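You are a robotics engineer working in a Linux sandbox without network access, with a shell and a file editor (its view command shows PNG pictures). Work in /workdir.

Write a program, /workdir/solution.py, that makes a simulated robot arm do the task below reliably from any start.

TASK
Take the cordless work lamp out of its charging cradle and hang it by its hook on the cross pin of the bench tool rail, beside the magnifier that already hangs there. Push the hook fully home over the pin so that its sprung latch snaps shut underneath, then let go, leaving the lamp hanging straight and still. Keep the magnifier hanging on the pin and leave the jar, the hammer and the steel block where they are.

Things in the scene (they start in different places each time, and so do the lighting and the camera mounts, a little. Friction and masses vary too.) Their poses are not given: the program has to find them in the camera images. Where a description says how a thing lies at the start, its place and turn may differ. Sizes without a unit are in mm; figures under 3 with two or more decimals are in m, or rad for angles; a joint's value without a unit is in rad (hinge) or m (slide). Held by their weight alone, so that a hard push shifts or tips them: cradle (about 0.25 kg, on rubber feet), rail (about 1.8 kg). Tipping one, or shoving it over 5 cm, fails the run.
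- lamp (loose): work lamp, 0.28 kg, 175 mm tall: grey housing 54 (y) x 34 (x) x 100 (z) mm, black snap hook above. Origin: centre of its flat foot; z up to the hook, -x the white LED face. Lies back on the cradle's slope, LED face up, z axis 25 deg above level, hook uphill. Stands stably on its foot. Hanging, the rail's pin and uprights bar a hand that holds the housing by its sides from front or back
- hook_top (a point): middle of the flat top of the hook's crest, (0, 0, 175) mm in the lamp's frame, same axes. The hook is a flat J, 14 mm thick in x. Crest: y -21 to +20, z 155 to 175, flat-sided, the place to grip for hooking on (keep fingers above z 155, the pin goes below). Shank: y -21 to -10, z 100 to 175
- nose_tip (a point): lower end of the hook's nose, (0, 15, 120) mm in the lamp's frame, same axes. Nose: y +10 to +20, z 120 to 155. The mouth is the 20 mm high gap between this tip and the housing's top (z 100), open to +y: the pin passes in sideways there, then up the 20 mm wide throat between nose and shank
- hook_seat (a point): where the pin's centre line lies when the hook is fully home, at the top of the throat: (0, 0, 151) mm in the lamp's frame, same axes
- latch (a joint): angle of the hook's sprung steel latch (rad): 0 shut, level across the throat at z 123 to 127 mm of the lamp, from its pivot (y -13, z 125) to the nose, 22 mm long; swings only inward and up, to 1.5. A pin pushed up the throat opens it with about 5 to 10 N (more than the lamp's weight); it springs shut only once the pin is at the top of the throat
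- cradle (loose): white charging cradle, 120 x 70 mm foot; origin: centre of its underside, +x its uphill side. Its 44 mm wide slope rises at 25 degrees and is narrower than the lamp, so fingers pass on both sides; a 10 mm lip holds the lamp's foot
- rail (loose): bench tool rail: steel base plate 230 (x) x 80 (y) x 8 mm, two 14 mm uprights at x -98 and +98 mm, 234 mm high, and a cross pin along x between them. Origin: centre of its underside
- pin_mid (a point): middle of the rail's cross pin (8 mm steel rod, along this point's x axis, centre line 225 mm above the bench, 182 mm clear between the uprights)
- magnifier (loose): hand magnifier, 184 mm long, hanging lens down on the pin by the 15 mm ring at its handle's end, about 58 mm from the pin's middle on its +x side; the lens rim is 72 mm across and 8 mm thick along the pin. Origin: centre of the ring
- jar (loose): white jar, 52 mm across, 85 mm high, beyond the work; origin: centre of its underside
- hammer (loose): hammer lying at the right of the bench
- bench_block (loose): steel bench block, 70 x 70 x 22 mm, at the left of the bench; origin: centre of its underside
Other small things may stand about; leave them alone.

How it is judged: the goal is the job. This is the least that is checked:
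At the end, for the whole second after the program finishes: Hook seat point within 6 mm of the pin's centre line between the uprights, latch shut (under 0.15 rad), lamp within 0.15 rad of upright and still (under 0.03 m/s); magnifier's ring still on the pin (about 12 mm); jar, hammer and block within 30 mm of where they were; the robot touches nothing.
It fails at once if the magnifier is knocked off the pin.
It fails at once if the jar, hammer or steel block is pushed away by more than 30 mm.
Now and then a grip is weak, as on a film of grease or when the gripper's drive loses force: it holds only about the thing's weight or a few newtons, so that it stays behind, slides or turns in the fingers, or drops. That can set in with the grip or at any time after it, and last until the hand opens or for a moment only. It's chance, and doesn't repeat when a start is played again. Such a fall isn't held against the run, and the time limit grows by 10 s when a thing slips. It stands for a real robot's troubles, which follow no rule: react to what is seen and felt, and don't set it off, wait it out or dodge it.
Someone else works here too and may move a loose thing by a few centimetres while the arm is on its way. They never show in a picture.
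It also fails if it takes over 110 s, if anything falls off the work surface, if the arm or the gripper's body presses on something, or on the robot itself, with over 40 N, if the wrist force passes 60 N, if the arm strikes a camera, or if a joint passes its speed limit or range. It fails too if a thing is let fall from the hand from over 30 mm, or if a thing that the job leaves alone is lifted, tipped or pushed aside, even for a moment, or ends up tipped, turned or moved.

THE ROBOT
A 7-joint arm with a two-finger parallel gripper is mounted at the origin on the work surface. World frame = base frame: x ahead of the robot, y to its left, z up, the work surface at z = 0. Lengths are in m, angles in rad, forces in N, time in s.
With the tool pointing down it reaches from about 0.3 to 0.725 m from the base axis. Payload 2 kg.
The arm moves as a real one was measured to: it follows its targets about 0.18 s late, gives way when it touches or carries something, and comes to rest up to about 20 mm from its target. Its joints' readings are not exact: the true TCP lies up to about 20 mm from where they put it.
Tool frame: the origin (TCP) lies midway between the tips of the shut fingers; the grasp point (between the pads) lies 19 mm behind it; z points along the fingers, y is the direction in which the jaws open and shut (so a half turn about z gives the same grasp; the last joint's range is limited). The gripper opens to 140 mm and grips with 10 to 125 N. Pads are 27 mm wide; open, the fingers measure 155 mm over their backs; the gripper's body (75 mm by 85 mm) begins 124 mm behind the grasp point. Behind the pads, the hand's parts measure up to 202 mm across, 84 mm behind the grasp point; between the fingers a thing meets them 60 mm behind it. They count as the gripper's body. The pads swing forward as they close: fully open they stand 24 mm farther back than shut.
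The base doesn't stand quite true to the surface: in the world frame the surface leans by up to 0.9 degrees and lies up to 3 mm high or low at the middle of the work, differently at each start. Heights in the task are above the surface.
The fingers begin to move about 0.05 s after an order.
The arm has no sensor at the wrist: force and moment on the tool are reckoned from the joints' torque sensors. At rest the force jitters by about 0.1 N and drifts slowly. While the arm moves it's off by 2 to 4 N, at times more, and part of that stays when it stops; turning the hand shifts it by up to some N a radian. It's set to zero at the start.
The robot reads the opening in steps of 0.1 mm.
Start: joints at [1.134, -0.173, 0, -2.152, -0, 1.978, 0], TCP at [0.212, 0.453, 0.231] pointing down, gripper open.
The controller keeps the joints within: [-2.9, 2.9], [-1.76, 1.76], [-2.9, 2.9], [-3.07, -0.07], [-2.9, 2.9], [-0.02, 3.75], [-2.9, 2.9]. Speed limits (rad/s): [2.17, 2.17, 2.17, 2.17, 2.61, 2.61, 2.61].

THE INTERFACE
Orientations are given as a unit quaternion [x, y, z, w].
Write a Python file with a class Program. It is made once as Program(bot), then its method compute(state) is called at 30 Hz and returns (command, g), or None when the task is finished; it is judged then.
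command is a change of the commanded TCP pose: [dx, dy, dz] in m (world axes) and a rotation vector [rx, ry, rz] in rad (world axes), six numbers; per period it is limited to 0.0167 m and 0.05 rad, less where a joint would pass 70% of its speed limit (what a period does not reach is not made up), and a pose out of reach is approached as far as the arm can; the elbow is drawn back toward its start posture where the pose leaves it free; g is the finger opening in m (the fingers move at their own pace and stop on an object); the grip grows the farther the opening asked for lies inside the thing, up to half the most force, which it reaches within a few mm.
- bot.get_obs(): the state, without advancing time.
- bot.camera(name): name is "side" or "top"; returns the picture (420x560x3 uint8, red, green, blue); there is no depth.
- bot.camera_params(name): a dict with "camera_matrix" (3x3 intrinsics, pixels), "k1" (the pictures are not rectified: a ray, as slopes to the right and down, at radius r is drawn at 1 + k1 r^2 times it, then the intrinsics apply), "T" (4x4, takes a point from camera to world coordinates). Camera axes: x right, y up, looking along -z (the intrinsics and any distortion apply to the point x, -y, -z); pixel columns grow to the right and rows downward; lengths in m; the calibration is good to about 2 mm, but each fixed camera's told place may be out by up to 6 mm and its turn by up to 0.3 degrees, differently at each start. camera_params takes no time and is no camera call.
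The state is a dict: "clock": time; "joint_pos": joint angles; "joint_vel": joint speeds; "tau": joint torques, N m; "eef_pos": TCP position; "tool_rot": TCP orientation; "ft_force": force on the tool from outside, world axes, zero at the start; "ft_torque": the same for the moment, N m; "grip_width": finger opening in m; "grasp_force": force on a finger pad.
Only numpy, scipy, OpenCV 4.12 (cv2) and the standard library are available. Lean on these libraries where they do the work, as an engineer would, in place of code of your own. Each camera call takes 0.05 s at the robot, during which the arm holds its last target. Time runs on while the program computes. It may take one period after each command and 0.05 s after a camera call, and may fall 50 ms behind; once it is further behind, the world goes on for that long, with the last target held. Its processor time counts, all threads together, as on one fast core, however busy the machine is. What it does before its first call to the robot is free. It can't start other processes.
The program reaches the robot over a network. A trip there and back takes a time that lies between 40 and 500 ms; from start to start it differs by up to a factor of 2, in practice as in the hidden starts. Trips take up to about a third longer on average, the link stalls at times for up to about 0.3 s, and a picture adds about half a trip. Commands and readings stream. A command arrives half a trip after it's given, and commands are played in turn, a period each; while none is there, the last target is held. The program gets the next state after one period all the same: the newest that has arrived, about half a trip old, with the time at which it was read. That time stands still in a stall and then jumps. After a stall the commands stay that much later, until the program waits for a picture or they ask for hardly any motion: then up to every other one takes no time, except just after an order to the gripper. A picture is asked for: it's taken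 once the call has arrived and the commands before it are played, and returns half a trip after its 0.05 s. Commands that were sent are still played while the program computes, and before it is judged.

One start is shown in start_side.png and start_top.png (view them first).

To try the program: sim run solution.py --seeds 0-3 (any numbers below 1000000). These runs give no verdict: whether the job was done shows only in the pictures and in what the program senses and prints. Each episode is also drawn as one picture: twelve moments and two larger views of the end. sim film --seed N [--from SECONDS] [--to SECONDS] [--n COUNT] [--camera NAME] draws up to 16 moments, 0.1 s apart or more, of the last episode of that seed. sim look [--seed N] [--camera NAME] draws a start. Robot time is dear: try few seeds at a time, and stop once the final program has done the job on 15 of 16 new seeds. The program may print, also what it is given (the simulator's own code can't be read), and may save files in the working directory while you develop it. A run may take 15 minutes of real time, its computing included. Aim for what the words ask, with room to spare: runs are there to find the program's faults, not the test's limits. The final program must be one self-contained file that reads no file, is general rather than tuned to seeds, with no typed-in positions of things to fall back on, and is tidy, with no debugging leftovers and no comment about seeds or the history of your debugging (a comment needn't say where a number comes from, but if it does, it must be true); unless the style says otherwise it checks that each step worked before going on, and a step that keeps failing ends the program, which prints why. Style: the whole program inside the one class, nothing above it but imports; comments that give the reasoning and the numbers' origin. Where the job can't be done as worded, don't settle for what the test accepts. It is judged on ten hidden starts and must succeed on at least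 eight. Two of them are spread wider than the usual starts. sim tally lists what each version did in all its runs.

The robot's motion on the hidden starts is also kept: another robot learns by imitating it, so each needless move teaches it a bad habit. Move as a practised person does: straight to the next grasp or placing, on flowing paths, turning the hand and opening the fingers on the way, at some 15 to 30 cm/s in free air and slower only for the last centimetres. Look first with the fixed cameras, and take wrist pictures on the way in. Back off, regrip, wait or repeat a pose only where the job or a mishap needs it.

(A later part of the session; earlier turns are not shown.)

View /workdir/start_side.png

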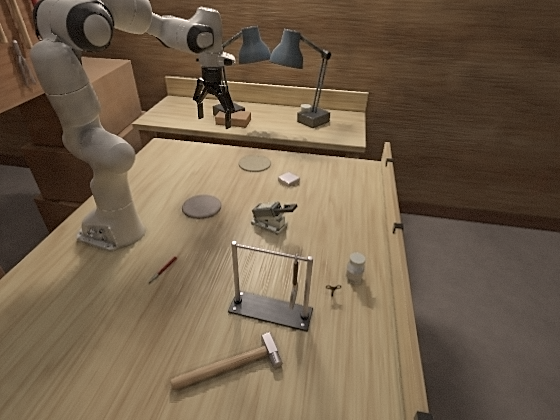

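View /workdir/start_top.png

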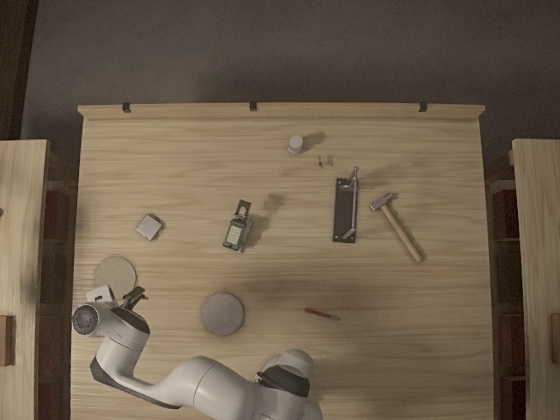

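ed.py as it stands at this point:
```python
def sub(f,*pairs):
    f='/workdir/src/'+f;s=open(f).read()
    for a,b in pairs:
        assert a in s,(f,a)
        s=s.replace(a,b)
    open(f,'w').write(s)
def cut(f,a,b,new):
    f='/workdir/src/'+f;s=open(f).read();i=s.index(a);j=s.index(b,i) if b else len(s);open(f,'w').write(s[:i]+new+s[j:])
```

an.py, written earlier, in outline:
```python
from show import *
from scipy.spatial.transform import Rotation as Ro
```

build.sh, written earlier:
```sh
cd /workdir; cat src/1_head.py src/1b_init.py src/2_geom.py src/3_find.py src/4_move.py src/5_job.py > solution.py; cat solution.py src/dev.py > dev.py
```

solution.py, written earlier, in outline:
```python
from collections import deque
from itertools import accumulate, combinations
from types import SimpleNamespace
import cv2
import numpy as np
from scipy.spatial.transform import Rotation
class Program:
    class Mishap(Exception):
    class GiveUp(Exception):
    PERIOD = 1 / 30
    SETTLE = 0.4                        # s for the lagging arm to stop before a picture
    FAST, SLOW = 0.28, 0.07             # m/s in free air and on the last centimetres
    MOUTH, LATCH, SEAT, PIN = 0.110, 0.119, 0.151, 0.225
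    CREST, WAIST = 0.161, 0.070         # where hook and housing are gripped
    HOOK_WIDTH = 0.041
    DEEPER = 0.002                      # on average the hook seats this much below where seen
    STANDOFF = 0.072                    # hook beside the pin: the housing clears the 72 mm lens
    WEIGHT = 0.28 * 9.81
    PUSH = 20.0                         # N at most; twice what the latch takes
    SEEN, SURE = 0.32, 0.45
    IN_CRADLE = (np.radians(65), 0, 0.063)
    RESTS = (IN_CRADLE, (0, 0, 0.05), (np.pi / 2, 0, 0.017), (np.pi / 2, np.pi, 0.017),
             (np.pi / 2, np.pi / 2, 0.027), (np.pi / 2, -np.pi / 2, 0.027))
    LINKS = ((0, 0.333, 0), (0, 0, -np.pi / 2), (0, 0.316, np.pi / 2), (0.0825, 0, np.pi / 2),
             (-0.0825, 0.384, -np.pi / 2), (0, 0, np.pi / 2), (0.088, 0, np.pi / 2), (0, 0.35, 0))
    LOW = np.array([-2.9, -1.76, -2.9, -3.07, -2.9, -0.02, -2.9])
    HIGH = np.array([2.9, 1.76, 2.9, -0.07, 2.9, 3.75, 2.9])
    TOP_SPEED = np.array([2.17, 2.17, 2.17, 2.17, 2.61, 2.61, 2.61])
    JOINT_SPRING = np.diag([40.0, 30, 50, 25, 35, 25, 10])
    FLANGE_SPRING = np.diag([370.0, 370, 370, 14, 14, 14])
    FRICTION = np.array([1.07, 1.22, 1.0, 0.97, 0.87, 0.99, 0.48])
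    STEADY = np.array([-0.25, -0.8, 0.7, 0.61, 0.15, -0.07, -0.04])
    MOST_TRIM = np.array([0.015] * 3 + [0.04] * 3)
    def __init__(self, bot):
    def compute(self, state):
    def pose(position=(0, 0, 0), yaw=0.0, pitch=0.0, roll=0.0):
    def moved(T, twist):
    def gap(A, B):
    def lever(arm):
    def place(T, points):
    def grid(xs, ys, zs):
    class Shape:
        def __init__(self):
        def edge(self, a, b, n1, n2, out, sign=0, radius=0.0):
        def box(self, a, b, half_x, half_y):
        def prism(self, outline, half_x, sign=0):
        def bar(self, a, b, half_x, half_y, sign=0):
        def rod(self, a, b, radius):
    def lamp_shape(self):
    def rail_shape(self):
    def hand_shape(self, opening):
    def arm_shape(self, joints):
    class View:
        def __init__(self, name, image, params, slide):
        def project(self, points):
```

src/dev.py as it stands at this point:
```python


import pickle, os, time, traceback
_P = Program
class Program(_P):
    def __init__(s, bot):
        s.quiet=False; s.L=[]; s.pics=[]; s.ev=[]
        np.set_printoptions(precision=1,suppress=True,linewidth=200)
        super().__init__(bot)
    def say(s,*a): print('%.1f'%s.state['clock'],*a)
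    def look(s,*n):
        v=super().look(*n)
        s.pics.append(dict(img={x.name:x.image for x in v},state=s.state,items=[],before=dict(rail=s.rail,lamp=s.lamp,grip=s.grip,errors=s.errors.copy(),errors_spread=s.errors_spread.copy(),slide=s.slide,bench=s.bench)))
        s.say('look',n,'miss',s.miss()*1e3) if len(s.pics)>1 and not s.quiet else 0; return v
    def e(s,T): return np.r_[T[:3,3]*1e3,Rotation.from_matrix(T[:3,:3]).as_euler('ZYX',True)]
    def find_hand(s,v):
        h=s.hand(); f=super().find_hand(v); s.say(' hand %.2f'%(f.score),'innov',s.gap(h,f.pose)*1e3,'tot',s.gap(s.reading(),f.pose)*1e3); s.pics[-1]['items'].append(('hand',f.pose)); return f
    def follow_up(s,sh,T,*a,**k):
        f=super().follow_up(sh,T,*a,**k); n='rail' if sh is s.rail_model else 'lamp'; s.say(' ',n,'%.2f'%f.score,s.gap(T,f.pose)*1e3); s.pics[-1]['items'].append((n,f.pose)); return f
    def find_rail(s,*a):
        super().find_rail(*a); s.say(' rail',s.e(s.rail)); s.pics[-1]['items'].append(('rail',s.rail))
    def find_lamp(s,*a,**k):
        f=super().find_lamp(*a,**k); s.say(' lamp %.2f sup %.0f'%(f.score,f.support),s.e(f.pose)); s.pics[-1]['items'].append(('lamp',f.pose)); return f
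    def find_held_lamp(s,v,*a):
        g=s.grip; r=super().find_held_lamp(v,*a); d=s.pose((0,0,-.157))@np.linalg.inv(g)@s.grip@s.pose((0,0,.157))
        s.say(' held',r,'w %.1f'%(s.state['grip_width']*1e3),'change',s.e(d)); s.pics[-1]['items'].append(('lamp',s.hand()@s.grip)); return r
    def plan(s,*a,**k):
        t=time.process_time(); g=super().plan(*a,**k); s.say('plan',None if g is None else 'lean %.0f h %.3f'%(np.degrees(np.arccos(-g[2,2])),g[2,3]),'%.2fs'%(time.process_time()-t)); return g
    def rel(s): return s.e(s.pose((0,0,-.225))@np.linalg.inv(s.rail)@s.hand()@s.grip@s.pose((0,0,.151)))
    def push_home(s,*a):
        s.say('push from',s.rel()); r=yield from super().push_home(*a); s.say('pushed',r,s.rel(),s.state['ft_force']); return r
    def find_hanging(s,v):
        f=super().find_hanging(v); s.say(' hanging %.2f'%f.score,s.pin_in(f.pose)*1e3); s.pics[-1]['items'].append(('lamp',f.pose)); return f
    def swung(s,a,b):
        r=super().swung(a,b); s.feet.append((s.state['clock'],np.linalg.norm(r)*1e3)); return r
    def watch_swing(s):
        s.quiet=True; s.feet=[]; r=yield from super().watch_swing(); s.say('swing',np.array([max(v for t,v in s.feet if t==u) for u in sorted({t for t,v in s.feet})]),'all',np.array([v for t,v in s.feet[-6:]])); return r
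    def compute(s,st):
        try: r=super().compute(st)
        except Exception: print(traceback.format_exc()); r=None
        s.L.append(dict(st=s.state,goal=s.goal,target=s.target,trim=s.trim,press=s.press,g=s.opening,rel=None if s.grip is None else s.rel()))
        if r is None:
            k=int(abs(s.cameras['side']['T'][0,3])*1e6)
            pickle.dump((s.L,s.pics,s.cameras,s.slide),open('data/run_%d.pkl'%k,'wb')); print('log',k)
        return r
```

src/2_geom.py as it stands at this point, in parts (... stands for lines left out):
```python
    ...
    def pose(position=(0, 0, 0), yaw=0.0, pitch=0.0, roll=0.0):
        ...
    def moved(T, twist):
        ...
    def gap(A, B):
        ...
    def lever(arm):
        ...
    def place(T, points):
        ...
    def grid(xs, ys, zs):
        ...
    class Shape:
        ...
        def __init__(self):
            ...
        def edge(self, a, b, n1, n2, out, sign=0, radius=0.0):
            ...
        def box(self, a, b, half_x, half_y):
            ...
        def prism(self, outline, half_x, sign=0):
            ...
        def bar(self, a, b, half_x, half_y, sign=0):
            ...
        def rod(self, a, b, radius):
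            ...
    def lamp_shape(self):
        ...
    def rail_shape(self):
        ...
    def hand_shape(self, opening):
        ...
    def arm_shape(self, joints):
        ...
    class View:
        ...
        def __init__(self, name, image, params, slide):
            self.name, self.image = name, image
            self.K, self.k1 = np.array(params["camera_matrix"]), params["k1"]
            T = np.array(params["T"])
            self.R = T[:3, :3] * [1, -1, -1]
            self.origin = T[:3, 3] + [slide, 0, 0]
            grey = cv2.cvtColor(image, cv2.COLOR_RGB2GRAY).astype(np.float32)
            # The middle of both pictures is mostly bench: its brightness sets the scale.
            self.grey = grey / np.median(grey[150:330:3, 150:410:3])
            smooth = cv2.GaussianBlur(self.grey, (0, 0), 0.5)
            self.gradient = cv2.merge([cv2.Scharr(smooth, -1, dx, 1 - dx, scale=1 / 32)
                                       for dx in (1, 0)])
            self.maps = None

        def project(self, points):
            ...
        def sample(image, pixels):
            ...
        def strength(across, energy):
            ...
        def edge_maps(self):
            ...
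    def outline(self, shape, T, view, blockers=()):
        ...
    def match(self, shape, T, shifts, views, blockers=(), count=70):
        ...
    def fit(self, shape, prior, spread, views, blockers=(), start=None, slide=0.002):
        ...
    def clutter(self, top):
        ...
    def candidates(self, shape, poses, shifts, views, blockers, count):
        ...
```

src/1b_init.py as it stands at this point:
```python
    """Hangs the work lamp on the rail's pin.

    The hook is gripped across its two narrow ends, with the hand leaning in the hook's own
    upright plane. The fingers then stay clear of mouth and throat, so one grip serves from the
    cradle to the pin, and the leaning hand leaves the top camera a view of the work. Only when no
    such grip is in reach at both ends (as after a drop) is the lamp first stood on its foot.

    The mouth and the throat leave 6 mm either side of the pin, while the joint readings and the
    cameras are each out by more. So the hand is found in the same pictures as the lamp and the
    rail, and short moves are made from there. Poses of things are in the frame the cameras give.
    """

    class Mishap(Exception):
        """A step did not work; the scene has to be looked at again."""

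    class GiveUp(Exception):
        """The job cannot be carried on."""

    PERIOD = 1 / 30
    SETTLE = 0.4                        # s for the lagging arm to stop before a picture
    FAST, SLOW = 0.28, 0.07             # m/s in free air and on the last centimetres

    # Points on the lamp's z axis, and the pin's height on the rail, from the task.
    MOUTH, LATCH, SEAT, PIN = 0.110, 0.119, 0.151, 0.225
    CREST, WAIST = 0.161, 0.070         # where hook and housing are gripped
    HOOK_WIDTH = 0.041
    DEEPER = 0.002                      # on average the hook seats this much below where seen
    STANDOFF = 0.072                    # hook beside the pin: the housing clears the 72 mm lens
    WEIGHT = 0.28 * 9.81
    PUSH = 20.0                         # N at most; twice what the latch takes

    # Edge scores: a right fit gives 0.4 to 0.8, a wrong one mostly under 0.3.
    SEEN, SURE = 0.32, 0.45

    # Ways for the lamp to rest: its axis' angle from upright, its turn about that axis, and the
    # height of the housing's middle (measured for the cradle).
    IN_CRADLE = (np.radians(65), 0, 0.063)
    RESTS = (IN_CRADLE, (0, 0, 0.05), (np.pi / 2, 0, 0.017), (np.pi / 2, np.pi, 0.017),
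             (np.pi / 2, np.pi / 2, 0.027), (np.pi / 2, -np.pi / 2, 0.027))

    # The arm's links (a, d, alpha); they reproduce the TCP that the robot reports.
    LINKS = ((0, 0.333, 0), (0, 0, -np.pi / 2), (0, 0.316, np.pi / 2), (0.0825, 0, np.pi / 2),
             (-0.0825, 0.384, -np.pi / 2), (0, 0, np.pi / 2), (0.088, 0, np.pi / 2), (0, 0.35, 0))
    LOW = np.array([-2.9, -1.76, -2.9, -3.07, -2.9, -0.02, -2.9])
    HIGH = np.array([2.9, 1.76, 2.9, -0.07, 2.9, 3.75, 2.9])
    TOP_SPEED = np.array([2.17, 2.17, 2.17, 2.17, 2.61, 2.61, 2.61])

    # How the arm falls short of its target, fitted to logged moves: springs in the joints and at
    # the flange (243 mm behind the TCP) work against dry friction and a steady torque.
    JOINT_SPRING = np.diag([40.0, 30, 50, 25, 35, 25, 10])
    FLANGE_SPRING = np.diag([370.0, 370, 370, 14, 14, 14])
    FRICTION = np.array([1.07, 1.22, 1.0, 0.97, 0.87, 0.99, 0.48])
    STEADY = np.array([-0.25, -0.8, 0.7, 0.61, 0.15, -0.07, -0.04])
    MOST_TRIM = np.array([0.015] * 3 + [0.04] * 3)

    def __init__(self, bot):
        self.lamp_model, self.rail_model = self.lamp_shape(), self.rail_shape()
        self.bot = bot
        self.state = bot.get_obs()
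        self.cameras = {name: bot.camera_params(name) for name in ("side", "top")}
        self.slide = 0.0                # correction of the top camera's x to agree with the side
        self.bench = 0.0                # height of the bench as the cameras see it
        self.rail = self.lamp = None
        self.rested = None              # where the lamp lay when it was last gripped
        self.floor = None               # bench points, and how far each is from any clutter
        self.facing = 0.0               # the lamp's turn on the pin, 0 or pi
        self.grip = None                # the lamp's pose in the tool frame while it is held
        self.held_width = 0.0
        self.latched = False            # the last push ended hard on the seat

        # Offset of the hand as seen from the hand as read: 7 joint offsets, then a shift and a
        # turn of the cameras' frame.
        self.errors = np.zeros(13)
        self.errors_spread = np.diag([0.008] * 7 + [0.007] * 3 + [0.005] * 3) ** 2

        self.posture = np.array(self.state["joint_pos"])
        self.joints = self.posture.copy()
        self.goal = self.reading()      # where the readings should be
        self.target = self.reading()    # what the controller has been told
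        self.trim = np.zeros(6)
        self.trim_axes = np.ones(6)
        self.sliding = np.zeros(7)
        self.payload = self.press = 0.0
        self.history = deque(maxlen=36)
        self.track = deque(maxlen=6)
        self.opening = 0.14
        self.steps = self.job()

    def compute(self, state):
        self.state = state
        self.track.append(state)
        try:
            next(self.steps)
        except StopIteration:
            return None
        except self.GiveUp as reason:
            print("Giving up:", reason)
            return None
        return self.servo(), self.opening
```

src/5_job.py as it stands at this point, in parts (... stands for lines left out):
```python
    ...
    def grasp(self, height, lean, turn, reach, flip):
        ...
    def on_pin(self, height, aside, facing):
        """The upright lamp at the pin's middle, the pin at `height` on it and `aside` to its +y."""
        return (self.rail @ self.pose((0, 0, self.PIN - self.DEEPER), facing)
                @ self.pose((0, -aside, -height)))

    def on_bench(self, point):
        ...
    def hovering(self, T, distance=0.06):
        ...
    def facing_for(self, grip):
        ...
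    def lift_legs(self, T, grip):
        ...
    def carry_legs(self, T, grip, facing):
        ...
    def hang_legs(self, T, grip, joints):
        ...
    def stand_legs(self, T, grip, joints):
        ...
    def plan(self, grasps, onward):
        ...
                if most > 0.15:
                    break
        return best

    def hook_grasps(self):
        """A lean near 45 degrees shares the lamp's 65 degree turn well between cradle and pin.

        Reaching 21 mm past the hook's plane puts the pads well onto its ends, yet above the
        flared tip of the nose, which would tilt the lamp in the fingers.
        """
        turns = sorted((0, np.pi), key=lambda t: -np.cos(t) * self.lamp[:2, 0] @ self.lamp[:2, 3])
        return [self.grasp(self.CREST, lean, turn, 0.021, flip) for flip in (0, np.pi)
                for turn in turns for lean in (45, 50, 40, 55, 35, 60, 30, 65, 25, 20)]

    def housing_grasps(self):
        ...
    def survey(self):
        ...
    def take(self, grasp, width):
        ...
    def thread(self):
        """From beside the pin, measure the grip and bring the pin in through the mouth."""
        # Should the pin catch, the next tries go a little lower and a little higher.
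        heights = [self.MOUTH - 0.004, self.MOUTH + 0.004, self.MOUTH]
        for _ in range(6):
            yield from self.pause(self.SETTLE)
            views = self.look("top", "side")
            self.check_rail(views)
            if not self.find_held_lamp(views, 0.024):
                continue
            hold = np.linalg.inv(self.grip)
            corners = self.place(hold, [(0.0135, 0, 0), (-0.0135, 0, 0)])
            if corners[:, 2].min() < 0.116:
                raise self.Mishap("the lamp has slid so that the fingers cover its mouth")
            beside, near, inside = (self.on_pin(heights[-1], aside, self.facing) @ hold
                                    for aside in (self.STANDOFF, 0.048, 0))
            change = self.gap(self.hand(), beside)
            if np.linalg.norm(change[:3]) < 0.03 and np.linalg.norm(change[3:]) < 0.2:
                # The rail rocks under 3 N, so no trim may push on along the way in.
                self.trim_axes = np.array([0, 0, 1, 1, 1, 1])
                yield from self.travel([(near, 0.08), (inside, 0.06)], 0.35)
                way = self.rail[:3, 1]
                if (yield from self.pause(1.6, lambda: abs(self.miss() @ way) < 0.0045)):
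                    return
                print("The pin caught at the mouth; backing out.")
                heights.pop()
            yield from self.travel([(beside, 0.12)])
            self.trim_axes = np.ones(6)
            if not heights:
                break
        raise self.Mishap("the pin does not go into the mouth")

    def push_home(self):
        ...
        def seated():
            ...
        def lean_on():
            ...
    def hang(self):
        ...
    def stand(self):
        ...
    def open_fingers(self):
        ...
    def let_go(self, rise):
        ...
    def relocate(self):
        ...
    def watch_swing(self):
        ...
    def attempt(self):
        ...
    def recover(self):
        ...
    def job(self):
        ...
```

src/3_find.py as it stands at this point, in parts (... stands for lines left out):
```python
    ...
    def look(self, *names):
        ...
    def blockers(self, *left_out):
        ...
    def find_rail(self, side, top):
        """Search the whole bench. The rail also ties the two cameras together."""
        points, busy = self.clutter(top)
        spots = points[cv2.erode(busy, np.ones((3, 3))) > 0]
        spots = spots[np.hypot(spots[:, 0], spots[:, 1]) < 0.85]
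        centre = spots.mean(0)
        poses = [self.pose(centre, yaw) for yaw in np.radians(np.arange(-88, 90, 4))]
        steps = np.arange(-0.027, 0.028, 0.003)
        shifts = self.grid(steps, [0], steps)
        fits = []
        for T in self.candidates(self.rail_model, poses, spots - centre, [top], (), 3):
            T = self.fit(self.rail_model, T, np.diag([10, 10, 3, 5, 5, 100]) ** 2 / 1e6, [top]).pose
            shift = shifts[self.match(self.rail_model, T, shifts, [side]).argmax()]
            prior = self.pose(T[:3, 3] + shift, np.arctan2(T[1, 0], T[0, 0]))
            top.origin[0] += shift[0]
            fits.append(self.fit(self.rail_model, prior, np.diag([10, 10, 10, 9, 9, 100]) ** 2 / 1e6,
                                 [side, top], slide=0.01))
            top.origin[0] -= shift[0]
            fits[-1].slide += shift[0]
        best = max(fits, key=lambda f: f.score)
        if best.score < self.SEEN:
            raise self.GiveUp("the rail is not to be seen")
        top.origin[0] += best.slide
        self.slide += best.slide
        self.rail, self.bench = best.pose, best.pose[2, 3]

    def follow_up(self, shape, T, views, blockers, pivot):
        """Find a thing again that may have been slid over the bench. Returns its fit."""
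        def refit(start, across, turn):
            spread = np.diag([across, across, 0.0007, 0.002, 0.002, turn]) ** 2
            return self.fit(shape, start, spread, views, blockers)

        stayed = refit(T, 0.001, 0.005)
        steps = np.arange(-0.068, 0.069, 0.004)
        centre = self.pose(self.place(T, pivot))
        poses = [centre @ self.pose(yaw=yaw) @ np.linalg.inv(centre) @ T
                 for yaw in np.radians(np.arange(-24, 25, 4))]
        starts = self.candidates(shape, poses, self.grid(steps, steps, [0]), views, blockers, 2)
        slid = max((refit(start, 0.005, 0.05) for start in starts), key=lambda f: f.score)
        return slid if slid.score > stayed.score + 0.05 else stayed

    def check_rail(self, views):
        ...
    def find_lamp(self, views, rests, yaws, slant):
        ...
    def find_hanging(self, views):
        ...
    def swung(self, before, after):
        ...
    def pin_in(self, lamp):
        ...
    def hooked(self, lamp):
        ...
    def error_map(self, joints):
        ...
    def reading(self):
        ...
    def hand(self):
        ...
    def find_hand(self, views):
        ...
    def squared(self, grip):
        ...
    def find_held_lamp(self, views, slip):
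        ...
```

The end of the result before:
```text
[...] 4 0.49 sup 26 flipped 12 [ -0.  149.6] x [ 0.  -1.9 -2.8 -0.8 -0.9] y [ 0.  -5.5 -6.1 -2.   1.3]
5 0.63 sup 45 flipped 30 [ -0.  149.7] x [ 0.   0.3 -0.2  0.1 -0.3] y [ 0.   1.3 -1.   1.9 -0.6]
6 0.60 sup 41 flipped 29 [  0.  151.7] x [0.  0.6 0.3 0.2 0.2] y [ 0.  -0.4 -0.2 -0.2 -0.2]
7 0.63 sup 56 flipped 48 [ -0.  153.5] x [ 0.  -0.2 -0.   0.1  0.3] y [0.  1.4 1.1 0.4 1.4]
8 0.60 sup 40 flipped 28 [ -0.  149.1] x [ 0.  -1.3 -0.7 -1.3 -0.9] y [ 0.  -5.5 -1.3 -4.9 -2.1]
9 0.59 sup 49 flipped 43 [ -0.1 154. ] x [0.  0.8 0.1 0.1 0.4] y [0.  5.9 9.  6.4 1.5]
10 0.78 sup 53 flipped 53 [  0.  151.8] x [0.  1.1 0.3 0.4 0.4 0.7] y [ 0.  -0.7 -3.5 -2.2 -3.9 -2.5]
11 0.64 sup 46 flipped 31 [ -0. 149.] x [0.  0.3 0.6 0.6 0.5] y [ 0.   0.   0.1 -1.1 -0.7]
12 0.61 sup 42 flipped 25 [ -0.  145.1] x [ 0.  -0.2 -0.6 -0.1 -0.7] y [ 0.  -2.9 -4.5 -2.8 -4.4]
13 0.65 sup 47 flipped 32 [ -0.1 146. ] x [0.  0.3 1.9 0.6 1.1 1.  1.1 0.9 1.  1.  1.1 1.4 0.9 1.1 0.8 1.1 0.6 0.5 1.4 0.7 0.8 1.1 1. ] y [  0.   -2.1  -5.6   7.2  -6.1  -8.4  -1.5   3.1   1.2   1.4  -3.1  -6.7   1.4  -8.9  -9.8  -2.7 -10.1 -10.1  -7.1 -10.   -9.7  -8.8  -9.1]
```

```bash
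cd /workdir; python3 - <<'E'
from ed import *
sub('dev.py',("s.quiet=False;","s.fault=open('fault.txt').read().split() if os.path.exists('fault.txt') else []; s.n=0; s.quiet=False;"),
("        s.L.append(","""        if s.fault and r is not None:
            kind,t0,t1,g=s.fault[0],*map(float,s.fault[1:])
            if s.n or (s.grip is not None if kind=='carry' else s.press>0): s.n+=1
            if t0<s.n/30<t1 and s.opening<.03: r=(r[0],g)
        s.L.append("""))
E
sh build.sh; rm -f fault.txt; sim run dev.py --seeds 14-21 | grep -v "drawn\|look (\|  rail 0.[5-9].* \[[ -]*0\.[0-9]* *[ -]*0\.[0-9]* "
```

```text
seed 14: ran (21.06 s, 1.86 s of it while the program computed)
  peaks (forces smoothed over 0.04 s; joint_speed as a share of its limit): {'wrist_N': 10.44, 'joint_speed': 0.48}
  printed:
    0.5  rail [ 623.5 -170.3  -12.     9.    -0.2    0.4]
    0.5  lamp 0.63 sup 113 [450.7 290.2  31.3   5.9  65.   -0.7]
    0.5  hand 0.48 innov [-19.4   3.7 -10.3 -25.5  17.8  30.1] tot [-19.4   3.7 -10.3 -25.5  17.8  30.1]
    0.5 plan lean 50 h 0.148 0.06s
    4.9  hand 0.52 innov [ 3.5 -1.5 -1.9 14.2  2.4  4.8] tot [-14.9  15.4 -13.6  13.7  32.6  31. ]
    4.9   lamp 0.58 [ 0.   0.1  0.  -0.1  0.  -0.1]
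    12.1  hand 0.52 innov [ -4.7  -4.6  -4.   11.   -8.4 -12.3] tot [ -2.9  14.1 -15.1   7.    6.9  17.3]
    12.1  held True w 38.9 change [-2.1 -0.3 -3.   0.1 -1.2 -0. ]
    14.1 push from [ 2.3 -3.6 40.  -0.2 -0.2  0. ]
    15.8 pushed True [ 4.1  1.3  0.4  0.5 -0.   0.2] [-2.  1. 10.]
    17.8  hanging 0.59 [  0.2 144.4]
    19.7 swing [0.4] all [0.4 0.2 0.3 0.3 0.3 0. ]
    The lamp hangs on the pin, latched and still.
    log 688728
seed 15: ran (32.15 s, 2.67 s of it while the program computed)
  peaks (forces smoothed over 0.04 s; joint_speed as a share of its limit): {'wrist_N': 11.88, 'joint_speed': 0.54}
  printed:
    0.7  rail [468.   82.4  -5.6  -6.2   0.    0.6]
    0.7  lamp 0.65 sup 114 [ 465.4 -232.3   35.1  -37.5   65.3    0.5]
    0.7  hand 0.50 innov [-10.4   0.2  -3.9 -14.2  14.9  17.2] tot [-10.4   0.2  -3.9 -14.2  14.9  17.2]
    0.7 plan None 0.40s
    0.7 plan lean 55 h 0.061 0.05s
    6.7  hand 0.52 innov [ 1.2 -0.2  1.1  1.9 -7.8 -3.8] tot [-0.7 11.4 -3.2 13.3  5.6 10.8]
    6.7   lamp 0.58 [-0.1 -0.2 -0.   0.1  0.1  0.3]
    15.3 plan lean 35 h 0.144 0.11s
    17.6  hand 0.42 innov [-1.9 -0.4 -2.5  6.6 -2.8 -8.1] tot [-4.5 10.3 -6.4 14.   4.8  4.7]
    17.6   lamp 0.51 [ 0.2 -1.3 -0.7  0.3  0.3 -0.5]
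    22.6  hand 0.34 innov [-0.8  0.7 -3.2 -1.7 -2.7 -1.4] tot [ -5.7   6.4 -10.4   7.5   7.4   1.8]
    22.6  held True w 39.3 change [-1.2  0.2  1.7  0.   0.7 -0.1]
    24.6 push from [-1.7 -4.2 39.8  0.1 -0.1 -0.1]
    26.4 pushed True [-2.3  1.6 -1.   0.4  0.2  0.7] [-3.3 -0.8 13.8]
    28.6  hanging 0.58 [  0.  149.4]
    30.7 swing [1.4] all [0.9 1.4 1.4 0.5 0.5 0.1]
    The lamp hangs on the pin, latched and still.
    log 719146
seed 16: ran (23.27 s, 1.74 s of it while the program computed)
  peaks (forces smoothed over 0.04 s; joint_speed as a share of its limit): {'wrist_N': 13.11, 'joint_speed': 0.47}
  printed:
    0.6  rail [ 628.2 -121.3    2.9   14.3    0.    -0.2]
    0.6  lamp 0.60 sup 100 [417.9 253.7  42.8  24.3  64.9  -0.5]
    0.6  hand 0.51 innov [-10.9  -7.2  -4.8 -19.9  18.3  20.1] tot [-10.9  -7.2  -4.8 -19.9  18.3  20.1]
    0.6 plan lean 45 h 0.146 0.05s
    4.9  hand 0.55 innov [ 1.5 -0.3  0.5 12.7  9.4  4.6] tot [-10.1   1.1  -5.2  10.3  37.1  21.9]
    4.9   lamp 0.58 [ 0.   0.2  0.  -0.1  0.   0.4]
    12.1  hand 0.50 innov [ -2.   -4.9   1.2   3.9 -10.5  -8.6] tot [-0.4  3.7 -6.6  9.5  5.7 16.4]
    12.1  held True w 38.8 change [-0.2 -0.4  1.   0.   1.3 -0. ]
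    14.2 push from [ 1.5 -3.3 40.5 -0.2 -0.2  0.2]
    16.0 pushed True [ 1.2 -0.6  1.1  0.3  0.1  0.2] [-4.1 -1.3 11.3]
    18.2  hanging 0.51 [ -0.  150.5]
    21.9 swing [2.8 3.3 3.3 1.7] all [1.7 1.  1.1 0.6 0.6 0.2]
    The lamp hangs on the pin, latched and still.
    log 699290
seed 17: ran (25.47 s, 1.75 s of it while the program computed)
  peaks (forces smoothed over 0.04 s; joint_speed as a share of its limit): {'wrist_N': 14.37, 'joint_speed': 0.53}
  printed:
    0.7  rail [549.7 225.1   0.9   4.5  -0.1   0.3]
    0.7  lamp 0.61 sup 107 [ 440.9 -208.4   36.7   -5.2   65.2    0.6]
    0.7  hand 0.58 innov [-13.4   2.1  -3.6 -19.9  19.1  22.3] tot [-13.4   2.1  -3.6 -19.9  19.1  22.3]
    0.7 plan lean 45 h 0.146 0.05s
    6.4  hand 0.60 innov [-0.6 -0.2 -3.4  8.7  2.3  2. ] tot [-3.9 16.5 -7.7 25.  22.2 19.9]
    6.4   lamp 0.61 [-0.  -0.1 -0.   0.1 -0.   0.6]
    12.4  hand 0.42 innov [-1.5 -3.6 -2.8  3.9 -3.7 -4.7] tot [ -8.9   5.4 -12.5  -2.3  23.6   9.9]
    12.4  held True w 39.1 change [-0.9 -1.1  0.6  0.1  0.7 -0.1]
    14.5 push from [-2.3 -4.  39.4 -0.2 -0.  -0.4]
    16.4 pushed True [ 2.   0.4 -1.8  0.3 -0.7  0.4] [-1.7 -1.3 17.5]
    18.9  hanging 0.75 [ -0.  150.3]
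    24.0 swing [2.5 2.5 3.4 3.4 3.4 2.3] all [0.5 1.8 1.6 2.3 2.  0.3]
    The lamp hangs on the pin, latched and still.
    log 718229
seed 18: ran (24.61 s, 1.87 s of it while the program computed)
  peaks (forces smoothed over 0.04 s; joint_speed as a share of its limit): {'wrist_N': 15.02, 'joint_speed': 0.48}
  printed:
    0.9  rail [ 427.  -277.2    1.6    2.8   -0.7    0.5]
    0.9  lamp 0.57 sup 92 [476.2 244.5  48.6   2.1  64.4  -1. ]
    0.9  hand 0.54 innov [ -9.6  -0.1   0.9 -11.9  14.2  14.9] tot [ -9.6  -0.1   0.9 -11.9  14.2  14.9]
    0.9 plan lean 50 h 0.148 0.07s
    5.8  hand 0.55 innov [ 0.3  1.1 -0.1  8.5 11.1 -0.4] tot [-8.4  8.9 -0.6 11.9 29.8 13.2]
    5.8   lamp 0.49 [-0.2  0.4  0.  -0.1 -0.1  1.1]
    13.9  hand 0.53 innov [-3.3  3.  -4.2  7.  -4.2 -3.5] tot [ 1.2 13.4 -1.2 11.6  6.9 15.2]
    13.9  held True w 38.8 change [ 0.4  0.  -0.9  0.  -0.7 -0.2]
    16.0 push from [-0.1 -3.2 40.1 -0.1 -0.2 -0.2]
    18.1 pushed True [-0.4 -1.5 -1.9  0.1  0.2  0.1] [ 0.4  0.3 15.3]
    20.5  hanging 0.58 [  0. 153.]
    23.1 swing [1.8] all [1.8 1.8 0.8 0.4 0.8 0.7]
    The lamp hangs on the pin, latched and still.
    log 693033
seed 19: ran (22.88 s, 1.79 s of it while the program computed)
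  peaks (forces smoothed over 0.04 s; joint_speed as a share of its limit): {'wrist_N': 9.36, 'joint_speed': 0.47}
  printed:
    0.8  rail [603.9 -93.6  -9.9   1.9  -0.4   0.8]
    0.8  lamp 0.61 sup 109 [476.6 304.4  38.1 -17.1  64.6  -0.2]
    0.8  hand 0.52 innov [-14.3   3.3  -5.7 -17.   16.4  23. ] tot [-14.3   3.3  -5.7 -17.   16.4  23. ]
    0.8 plan lean 45 h 0.146 0.06s
    5.5  hand 0.54 innov [ 2.9  1.1 -0.4 12.8 -4.3  0.9] tot [-9.3 15.7 -6.9 18.6 18.3 21.7]
    5.5   lamp 0.60 [-0.  -0.   0.1 -0.1  0.   0.5]
    12.8  hand 0.49 innov [-4.4  1.6 -7.  11.7 -0.9 -4.9] tot [ -3.9  15.5 -12.8  10.    9.3  15. ]
    12.8  held True w 38.9 change [-2.   0.1 -0.7 -0.1 -0.5  0. ]
    14.9 push from [ 0.5 -3.9 39.4 -0.2 -0.2  0. ]
    16.7 pushed True [-0.   1.9  1.4  0.3 -0.2  0. ] [0.3 1.4 9.6]
    19.0  hanging 0.55 [  0.1 145.3]
    21.4 swing [1.1] all [0.5 0.5 1.1 0.1 0.6 0.6]
    The lamp hangs on the pin, latched and still.
    log 703205
seed 20: ran (21.99 s, 1.83 s of it while the program computed)
  peaks (forces smoothed over 0.04 s; joint_speed as a share of its limit): {'wrist_N': 16.88, 'joint_speed': 0.5}
  printed:
    0.7  rail [ 557.9 -179.8    1.    19.7   -0.2   -0.5]
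    0.7  lamp 0.61 sup 106 [447.8 121.5  38.5  -0.1  64.7  -1.9]
    0.7  hand 0.54 innov [-11.9  -5.2  -8.8 -21.8  14.7  16.3] tot [-11.9  -5.2  -8.8 -21.8  14.7  16.3]
    0.7 plan lean 45 h 0.146 0.06s
    5.4  hand 0.56 innov [3.4 0.7 0.6 9.9 2.  7. ] tot [-7.8  5.6 -8.1 11.1 26.9 20.6]
    5.4   lamp 0.62 [ 0.1  0.3 -0.1 -0.2 -0.   1. ]
    12.2  hand 0.50 innov [-1.  -4.8  2.3  2.5 -9.  -6.3] tot [ 1.5  4.2 -5.5  7.4  2.4 17. ]
    12.2  held True w 38.6 change [ 1.2 -0.2 -0.  -0.  -3.2  0.2]
    14.3 push from [ 0.8 -4.2 40.  -0.1 -0.  -0.1]
    16.1 pushed True [ 0.  -1.6  0.9 -0.3 -0.2 -0.1] [ 1.3 -0.9 13.6]
    18.4  hanging 0.55 [ -0.  150.3]
    20.6 swing [1.5] all [1.5 1.1 1.2 0.4 0.2 0.4]
    The lamp hangs on the pin, latched and still.
    log 701962
seed 21: ran (26.15 s, 1.77 s of it while the program computed)
  peaks (forces smoothed over 0.04 s; joint_speed as a share of its limit): {'wrist_N': 12.09, 'joint_speed': 0.53}
  printed:
    0.6  rail [553.5 237.9 -10.  -16.    0.4  -0.4]
    0.6  lamp 0.63 sup 110 [ 414.6 -140.8   37.6  -15.6   65.7   -1.3]
    0.6  hand 0.51 innov [-16.9   7.4  -8.4 -18.2  12.5  19. ] tot [-16.9   7.4  -8.4 -18.2  12.5  19. ]
    0.6 plan lean 45 h 0.146 0.05s
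    6.0  hand 0.54 innov [ 2.3 -2.9 -4.   3.4 -5.5 -1.7] tot [ -4.7  16.9 -11.1  14.4   9.2  14.3]
    6.0   lamp 0.60 [-0.1 -0.1  0.1 -0.1 -0.   0.6]
    11.6  hand 0.38 innov [-1.5 -1.8 -6.2 -9.8 -2.3 -0.9] tot [-11.8  11.6 -17.   -7.9  12.8  12.5]
    11.6  held True w 39.1 change [-0.9 -1.2  0.3 -0.   0.4 -0.4]
    13.6 push from [-1.2 -3.2 39.   0.1 -0.   0. ]
    15.6 pushed True [-3.6  4.7 -1.3  0.1  0.4  0.3] [ 2.3 -0.2 11. ]
    17.7  hanging 0.71 [ -0.  148.2]
    24.7 swing [11.4  5.5  3.6  3.2  5.3  6.2  5.9  4.4  4.   3.6  2.2] all [2.2 2.1 2.1 0.2 0.2 0.1]
    The lamp hangs on the pin, latched and still.
    log 711670
8 run
```

```bash
cd /workdir; cat > an7.py <<'E'
from an import *
ims=[]
for k,i in ((711670,2),(719146,3),(688728,2),(710672,3)):
    L,pics,cams,slide=getlog(k);q=pics[i];it=dict(q['items'])
    for n,im in q['img'].items(): ims.append(draw(P.View(n,im,cams[n],slide*(n=='top')),[(pr.lamp_model,it['lamp']),(pr.hand_shape(.039),it['hand']),(pr.rail_model,it['rail'])],pr.place(it['lamp'],(-.03,0,.12 if n=='top' else .05)),48 if n=='top' else 60,5 if n=='top' else 4,[(pr.arm_shape(q['state']['joint_pos']),np.eye(4))]))
sheet(ims,4)
E
python3 an7.py
```

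View /tmp/a.png

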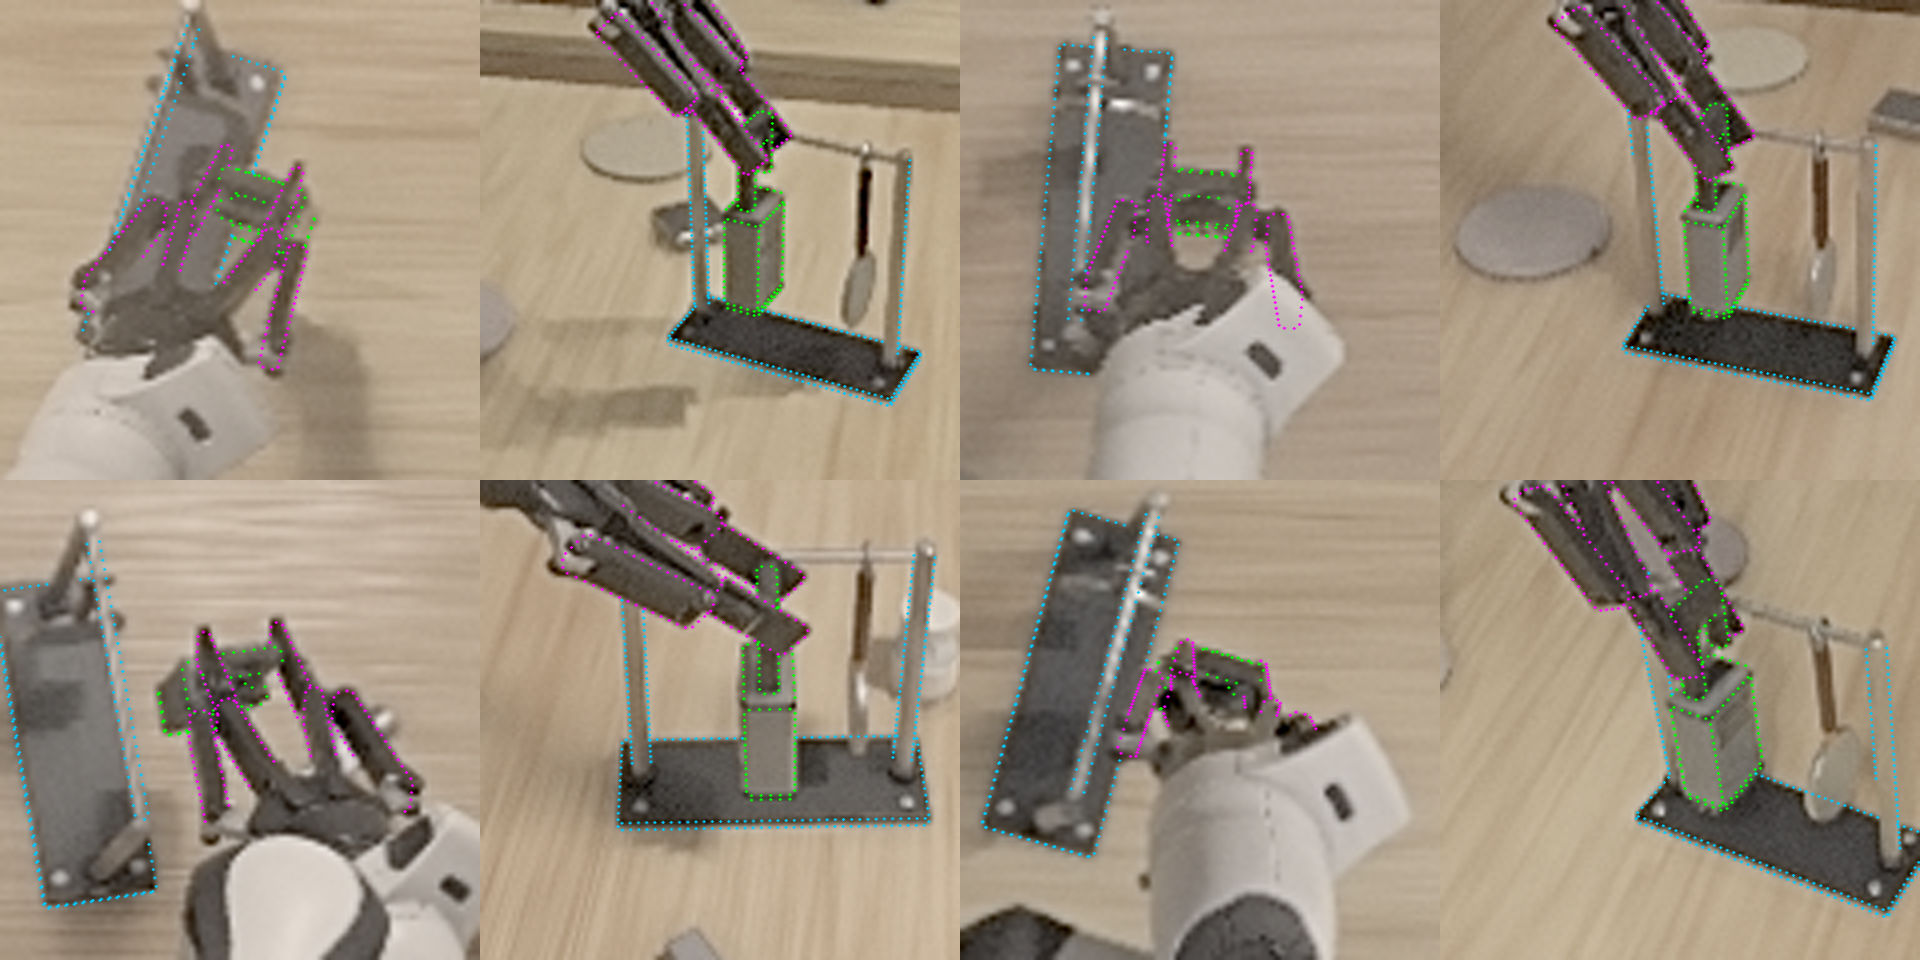

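```bash
cd /workdir; python3 - <<'E'
from ed import *
sub('2_geom.py',("self.origin = T[:3, 3] + [slide, 0, 0]","self.origin = T[:3, 3] + slide"))
sub('1b_init.py',("self.slide = 0.0                # correction of the top camera's x to agree with the side","self.slide = np.zeros(3)        # correction of the top camera's place"),
("    DEEPER = 0.002                      # on average the hook seats this much below where seen\n",""),("0.161, 0.070","0.160, 0.070"))
sub('5_job.py',("self.PIN - self.DEEPER","self.PIN"),("for aside in (self.STANDOFF, 0.048, 0))","for aside in (self.STANDOFF, 0.048, -0.001))"),("lean, turn, 0.021","lean, turn, 0.022"),("Reaching 21 mm","Reaching 22 mm"))
cut('3_find.py','        top.origin[0] += best.slide','    def follow_up','''        # The bench is within a few mm of z = 0, so a rail seen higher or lower tells mostly of the
        # mounts' errors. Left in, they would stretch the heights by some mm between base and pin.
        ray = best.pose[:3, 3] - side.origin
        shift = -0.85 * best.pose[2, 3] * ray / ray[2]
        down = (best.pose[:3, 3] - top.origin) / (best.pose[2, 3] - top.origin[2])
        self.slide = shift - shift[2] * down + (best.slide, 0, 0)
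        top.origin += self.slide
        prior = self.pose(best.pose[:3, 3] + shift, np.arctan2(best.pose[1, 0], best.pose[0, 0]))
        self.rail = self.fit(self.rail_model, prior, np.diag([2, 2, 2, 9, 9, 10]) ** 2 / 1e6,
                             [side, top]).pose
        self.bench = self.rail[2, 3]

''')
E
sh build.sh; cat > replay2.py <<'E'
from an import *
import solution
KK=dict(K);KK.update({10:720452,11:713117,12:710672,13:731934,14:688728,15:719146,16:699290,17:718229,18:693033,19:703205,20:701962,21:711670})
class Bot:
    def get_obs(s): return s.p['state']
    def camera(s,n): return s.p['img'][n]
    def camera_params(s,n): return s.c[n]
def one(s):
    L,pics,cams,_=getlog(KK[s]);b=Bot();b.c=cams;b.p=pics[0];p=solution.Program(b);p.solve=lambda q,*a:q;p.survey();p.held_width=.041
    for q in pics[1:]:
        b.p=q;names=[n for n,_ in q['items']]
        if 'hand' not in names: break
        V=p.look(*q['img'])
        if q['before']['grip'] is None: p.lamp=q['before']['lamp'];p.find_hand(V);p.check_rail(V)
        else: p.grip=p.squared(q['before']['grip']);p.check_rail(V);p.find_held_lamp(V,.024)
    j=max(i for i,l in enumerate(L) if l['rel'] is not None and l['press']>=L[i-1]['press']>0);p.state=L[j]['st']
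    r=e(p.pose((0,0,-.225))@np.linalg.inv(p.rail)@p.hand()@p.grip@p.pose((0,0,.151)))
    return np.r_[s,p.rail[1,3]*1e3,p.bench*1e3,L[j]['rel'][1:3],r[1:3],r[5]]
from multiprocessing import Pool
R=np.array(Pool(4).map(one,range(2,22)));print(R);print(R.mean(0),R.std(0))
E
OMP_NUM_THREADS=1 python3 replay2.py
```

```text
[[   2.   331.     0.9   -1.3   -6.9   -0.7   -4.8    0. ]
 [   3.  -217.3   -0.2   -2.2    0.7   -0.2   -1.4   -0.3]
 [   4.   312.4   -0.3   -0.3   -2.2    0.    -0.7    0.5]
 [   5.  -125.1   -0.2    1.    -3.6    0.1   -3.8   -0.3]
 [   6.   245.9    1.6   -1.6   -2.8    1.3   -1.8    0.6]
 [   7.  -260.5    0.4   -2.6   -3.2   -1.4   -2.    -0.3]
 [   8.   192.7   -0.8    0.1   -2.1    1.3   -1.7   -0.1]
 [   9.  -204.5    0.    -0.4   -6.5   -2.3   -3.1   -1. ]
 [  10.   117.7    1.3   -2.1    0.    -1.6    0.3   -0.1]
 [  11.   167.2   -0.4    1.8   -0.9    1.6   -1.8    0.3]
 [  12.  -120.6   -1.3    0.     3.9    0.1    2.    -0.3]
 [  13.  -298.7   -1.1    0.5    0.4    0.4   -0.6    1.4]
 [  14.  -178.7   -2.     1.2    0.6    0.9   -0.1    0.4]
 [  15.    77.1   -1.     1.6   -0.7    1.6   -1.6    0.7]
 [  16.  -119.     0.5   -0.8    1.4   -0.6    1.7   -0.4]
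 [  17.   226.5    0.2    0.4   -1.5    0.5   -1.7    0.5]
 [  18.  -275.7    0.4   -1.6   -1.6   -1.6   -1.8   -0.2]
 [  19.  -101.4   -1.8    1.9    1.7    1.8    0.7    0.1]
 [  20.  -179.     0.2   -1.8    1.2   -1.8    1.3   -0.2]
 [  21.   227.3   -1.8    4.6   -1.4   -0.6   -2.2    1.4]]
[11.5 -9.1 -0.3 -0.1 -1.2 -0.1 -1.2  0.1] [  5.8 211.5   1.    1.7   2.6   1.2   1.7   0.6]
```

```bash
cd /workdir; python3 - <<'E'
from ed import *
sub('1b_init.py',("    # Points on the lamp's z axis, and the pin's height on the rail, from the task.\n    MOUTH, LATCH, SEAT, PIN = 0.110,","    # Heights of the pin on the lamp, and on the rail, from the task. The mouth is aimed at 1 mm\n    # above its middle, as the pictures put a held lamp about that much too low.\n    MOUTH, LATCH, SEAT, PIN = 0.111,"))
E
sh build.sh; cat > ft.sh <<'E'
s=$1; shift; echo "$@" > fault.txt; echo "=== fault $@"; sim run dev.py --seeds $s | grep -v "^1 run\|printed\|look (\|  rail 0.[5-9].* \[[ -]*0\.[0-9]* *[ -]*0\.[0-9]* " | cut -c1-150; rm fault.txt
E
sh ft.sh 22 carry 0.5 1.2 0.043; sh ft.sh 23 carry 1.7 2.3 0.045; sh ft.sh 24 carry 1.0 1.5 0.0403; sh ft.sh 25 push 0 1.2 0.0406
```

```text
=== fault carry 0.5 1.2 0.043
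seed 22: ran (31.92 s, 2.45 s of it while the program computed)
  peaks (forces smoothed over 0.04 s; joint_speed as a share of its limit): {'wrist_N': 16.13, 'joint_speed': 0.47}
    0.7  rail [ 599.2 -188.2    0.6   13.4    0.3   -0.1]
    0.7  lamp 0.61 sup 104 [457.3 159.8  45.1   7.4  65.4  -0.2]
    0.7  hand 0.47 innov [-14.4   0.    2.7 -12.3  16.8  19.2] tot [-14.4   0.    2.7 -12.3  16.8  19.2]
    0.7 plan lean 45 h 0.144 0.06s
    5.5  hand 0.59 innov [ 0.9 -0.2 -1.7 12.3  9.3  6.7] tot [-10.5  10.5  -0.2  20.4  30.3  23.8]
    5.5   lamp 0.59 [-0.   0.1  0.  -0.   0.1 -0.2]
    Mishap: the lamp slipped out of the fingers
    11.3   lamp 0.57 [-0.1 -0.  -0.  -0.   0.  -0.3]
    11.3 plan lean 45 h 0.144 0.05s
    14.3  hand 0.62 innov [-0.4 -0.4  0.4  3.3  5.2  3.5] tot [-11.2  10.5   0.9  21.8  33.   26.7]
    14.3   lamp 0.58 [ 0.   0.2  0.  -0.1  0.1  0.5]
    21.4  hand 0.47 innov [ -6.1  -2.4  -2.9   3.4  -4.  -12.4] tot [-3.5 11.2 -4.3 11.8  8.3 15.6]
    21.4  held True w 38.9 change [ 0.6 -0.2  0.3 -0.1  0.9 -0.1]
    23.4 push from [ 1.5 -2.6 41.1 -0.1 -0.   0.1]
    25.2 pushed True [-2.2 -2.4 -0.6 -0.2  0.4 -0.4] [-1.8  0.6 11.8]
    27.4  hanging 0.59 [  0.  151.2]
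    30.5 swing [4.2 2.5 2. ] all [0.9 2.  1.1 1.7 0.3 1.4]
    The lamp hangs on the pin, latched and still.
    log 709158
seed 22 drawn, picture: /workdir/pics/film_41_22.png
=== fault carry 1.7 2.3 0.045
seed 23: ran (52.53 s, 7.11 s of it while the program computed)
  peaks (forces smoothed over 0.04 s; joint_speed as a share of its limit): {'wrist_N': 12.12, 'joint_speed': 0.56}
    0.7  rail [538.6 302.9  -0.3 -11.4  -0.1  -0.3]
    0.7  lamp 0.63 sup 105 [ 493.4 -236.3   47.4  -36.5   64.5    0.2]
    0.7  hand 0.51 innov [-17.   -6.   -2.  -18.2  15.4  16.7] tot [-17.   -6.   -2.  -18.2  15.4  16.7]
    0.7 plan lean 55 h 0.147 0.10s
    6.7  hand 0.49 innov [ 1.9 -0.6 -0.2  0.4 -3.  -3.4] tot [-4.6  8.5 -3.5 17.3 12.5 10.9]
    6.7   lamp 0.58 [ 0.2 -0.1  0.2 -0.  -0.1 -1.7]
    Mishap: the lamp slipped out of the fingers
    14.0   lamp 0.18 [  6.4 -37.   -0.   -0.1   0.  -74.4]
    17.2  lamp 0.57 sup 86 [540.8 -67.7  21.2  39.1  87.2  69.4]
    17.2 plan lean 65 h 0.066 0.21s
    25.8  hand 0.55 innov [ 1.5 -1.7  0.2  5.9 -5.9  2.1] tot [-8.   6.6 -1.5 20.7 10.1 13.6]
    25.8   lamp 0.52 [ 0.2 -0.4  0.1 -0.1 -0.1 -0.5]
    34.4 plan lean 45 h 0.144 0.04s
    36.6  hand 0.49 innov [-1.4 -4.8 -0.4  0.9  2.  -9.6] tot [-9.5 -3.1 -3.7  0.6 15.6 -2.2]
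    36.6   lamp 0.57 [ -4.4   0.9   0.5   0.1   0.3 -87.9]
    42.4  hand 0.35 innov [-2.4  0.9 -2.6 -1.1 -0.5  1.8] tot [-12.9  -3.3  -7.   -6.2  15.4   0.3]
    42.4  held True w 39.2 change [ 4.1 -0.5  2.9  0.1 -0.4 -0.3]
    44.4 push from [-1.9 -2.8 39.9  0.  -0.1 -0.1]
    46.3 pushed True [ 0.5  0.6 -0.7  0.3  0.2  0.4] [-2.5 -3.2 13.4]
    48.5  hanging 0.56 [ -0.  149.7]
    51.0 swing [2.7 1.2] all [0.8 0.7 1.2 0.2 1.  0.8]
    The lamp hangs on the pin, latched and still.
    log 724496
seed 23 drawn, picture: /workdir/pics/film_42_23.png
=== fault carry 1.0 1.5 0.0403
seed 24: ran (38.3 s, 2.75 s of it while the program computed)
  peaks (forces smoothed over 0.04 s; joint_speed as a share of its limit): {'wrist_N': 13.87, 'joint_speed': 0.52}
    0.8  rail [ 471.3 -180.3   -2.6  -16.3   -0.6    0.4]
    0.8  lamp 0.62 sup 104 [511.3 153.7  44.1  12.4  64.8  -0.8]
    0.8  hand 0.55 innov [-12.9  -9.2  -7.3 -21.9  15.7  17.5] tot [-12.9  -9.2  -7.3 -21.9  15.7  17.5]
    0.8 plan None 0.28s
    0.8 plan lean 55 h 0.061 0.04s
    5.5  hand 0.50 innov [ 2.7 -0.3  1.6  2.8  2.8  3.1] tot [-11.    0.2  -6.5  -0.2  28.7  18. ]
    5.5   lamp 0.59 [-0.   0.1 -0.  -0.   0.  -0.4]
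    14.0 plan lean 35 h 0.142 0.16s
    16.4  hand 0.56 innov [-1.7 -3.4 -0.1  2.9 -3.3 -7.1] tot [-8.3 -4.1 -8.1 -3.8 20.9  4.7]
    16.4   lamp 0.55 [-0.7 -1.5 -0.3  0.8 -0.5  0.1]
    23.1  hand 0.49 innov [ 0.2  0.1 -0.1  0.7 -1.7 -0.9] tot [-3.4  0.5 -8.2  7.8 18.2 12.2]
    23.1  held True w 39.2 change [ 3.1 -0.1  1.1 -0.   0.  -0.2]
    25.1 push from [-1.9 -2.7 41.4 -0.  -0.1 -0. ]
    27.0 pushed True [-0.8 -2.7 -1.7 -0.2  0.2 -0.3] [-3.   3.5 12.5]
    29.3  hanging 0.65 [  0.2 154.3]
    36.8 swing [3.3 4.7 3.  6.4 6.1 4.5 5.  2.9 2.9 2.5] all [2.  2.5 1.9 0.5 0.1 0.6]
    The lamp hangs on the pin, latched and still.
    log 681069
seed 24 drawn, picture: /workdir/pics/film_43_24.png
=== fault push 0 1.2 0.0406
seed 25: ran (27.0 s, 2.22 s of it while the program computed)
  peaks (forces smoothed over 0.04 s; joint_speed as a share of its limit): {'wrist_N': 11.37, 'joint_speed': 0.65}
    0.7  rail [512.2  99.9   1.3  11.5   0.4   0.2]
    0.7  lamp 0.65 sup 124 [ 505.6 -228.7   44.8   13.    65.8    0.4]
    0.7  hand 0.52 innov [ -8.3   2.1   0.7 -13.9  19.7  11.1] tot [ -8.3   2.1   0.7 -13.9  19.7  11.1]
    0.7 plan lean 65 h 0.151 0.40s
    6.8  hand 0.41 innov [ 0.5 -2.4 -6.   1.4  4.7  4.7] tot [-2.1 10.3 -8.1 12.1 22.  13.9]
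    6.8   lamp 0.63 [-0.1 -0.1  0.  -0.   0.  -0.6]
    13.1  hand 0.43 innov [-0.4  4.1 -1.5  3.8 -2.2  1.1] tot [-1.5 11.5 -5.3  7.4 14.7 11.9]
    13.1  held True w 38.9 change [ 1.6  0.7 -3.3 -0.1 -1.8  0.1]
    15.0 push from [-2.1 -3.2 40.4 -0.2 -0.  -0.1]
    16.9 pushed True [-4.3  2.4  0.2  0.6 -0.1 -0.6] [-1.2  2.5 12.6]
    19.2  hanging 0.56 [ -0.  148.9]
    25.5 swing [4.6 4.7 3.8 5.9 2.7 3.3 3.9 0.9] all [0.3 0.5 0.8 0.5 0.9 0.4]
    The lamp hangs on the pin, latched and still.
    log 725668
seed 25 drawn, picture: /workdir/pics/film_44_25.png
```

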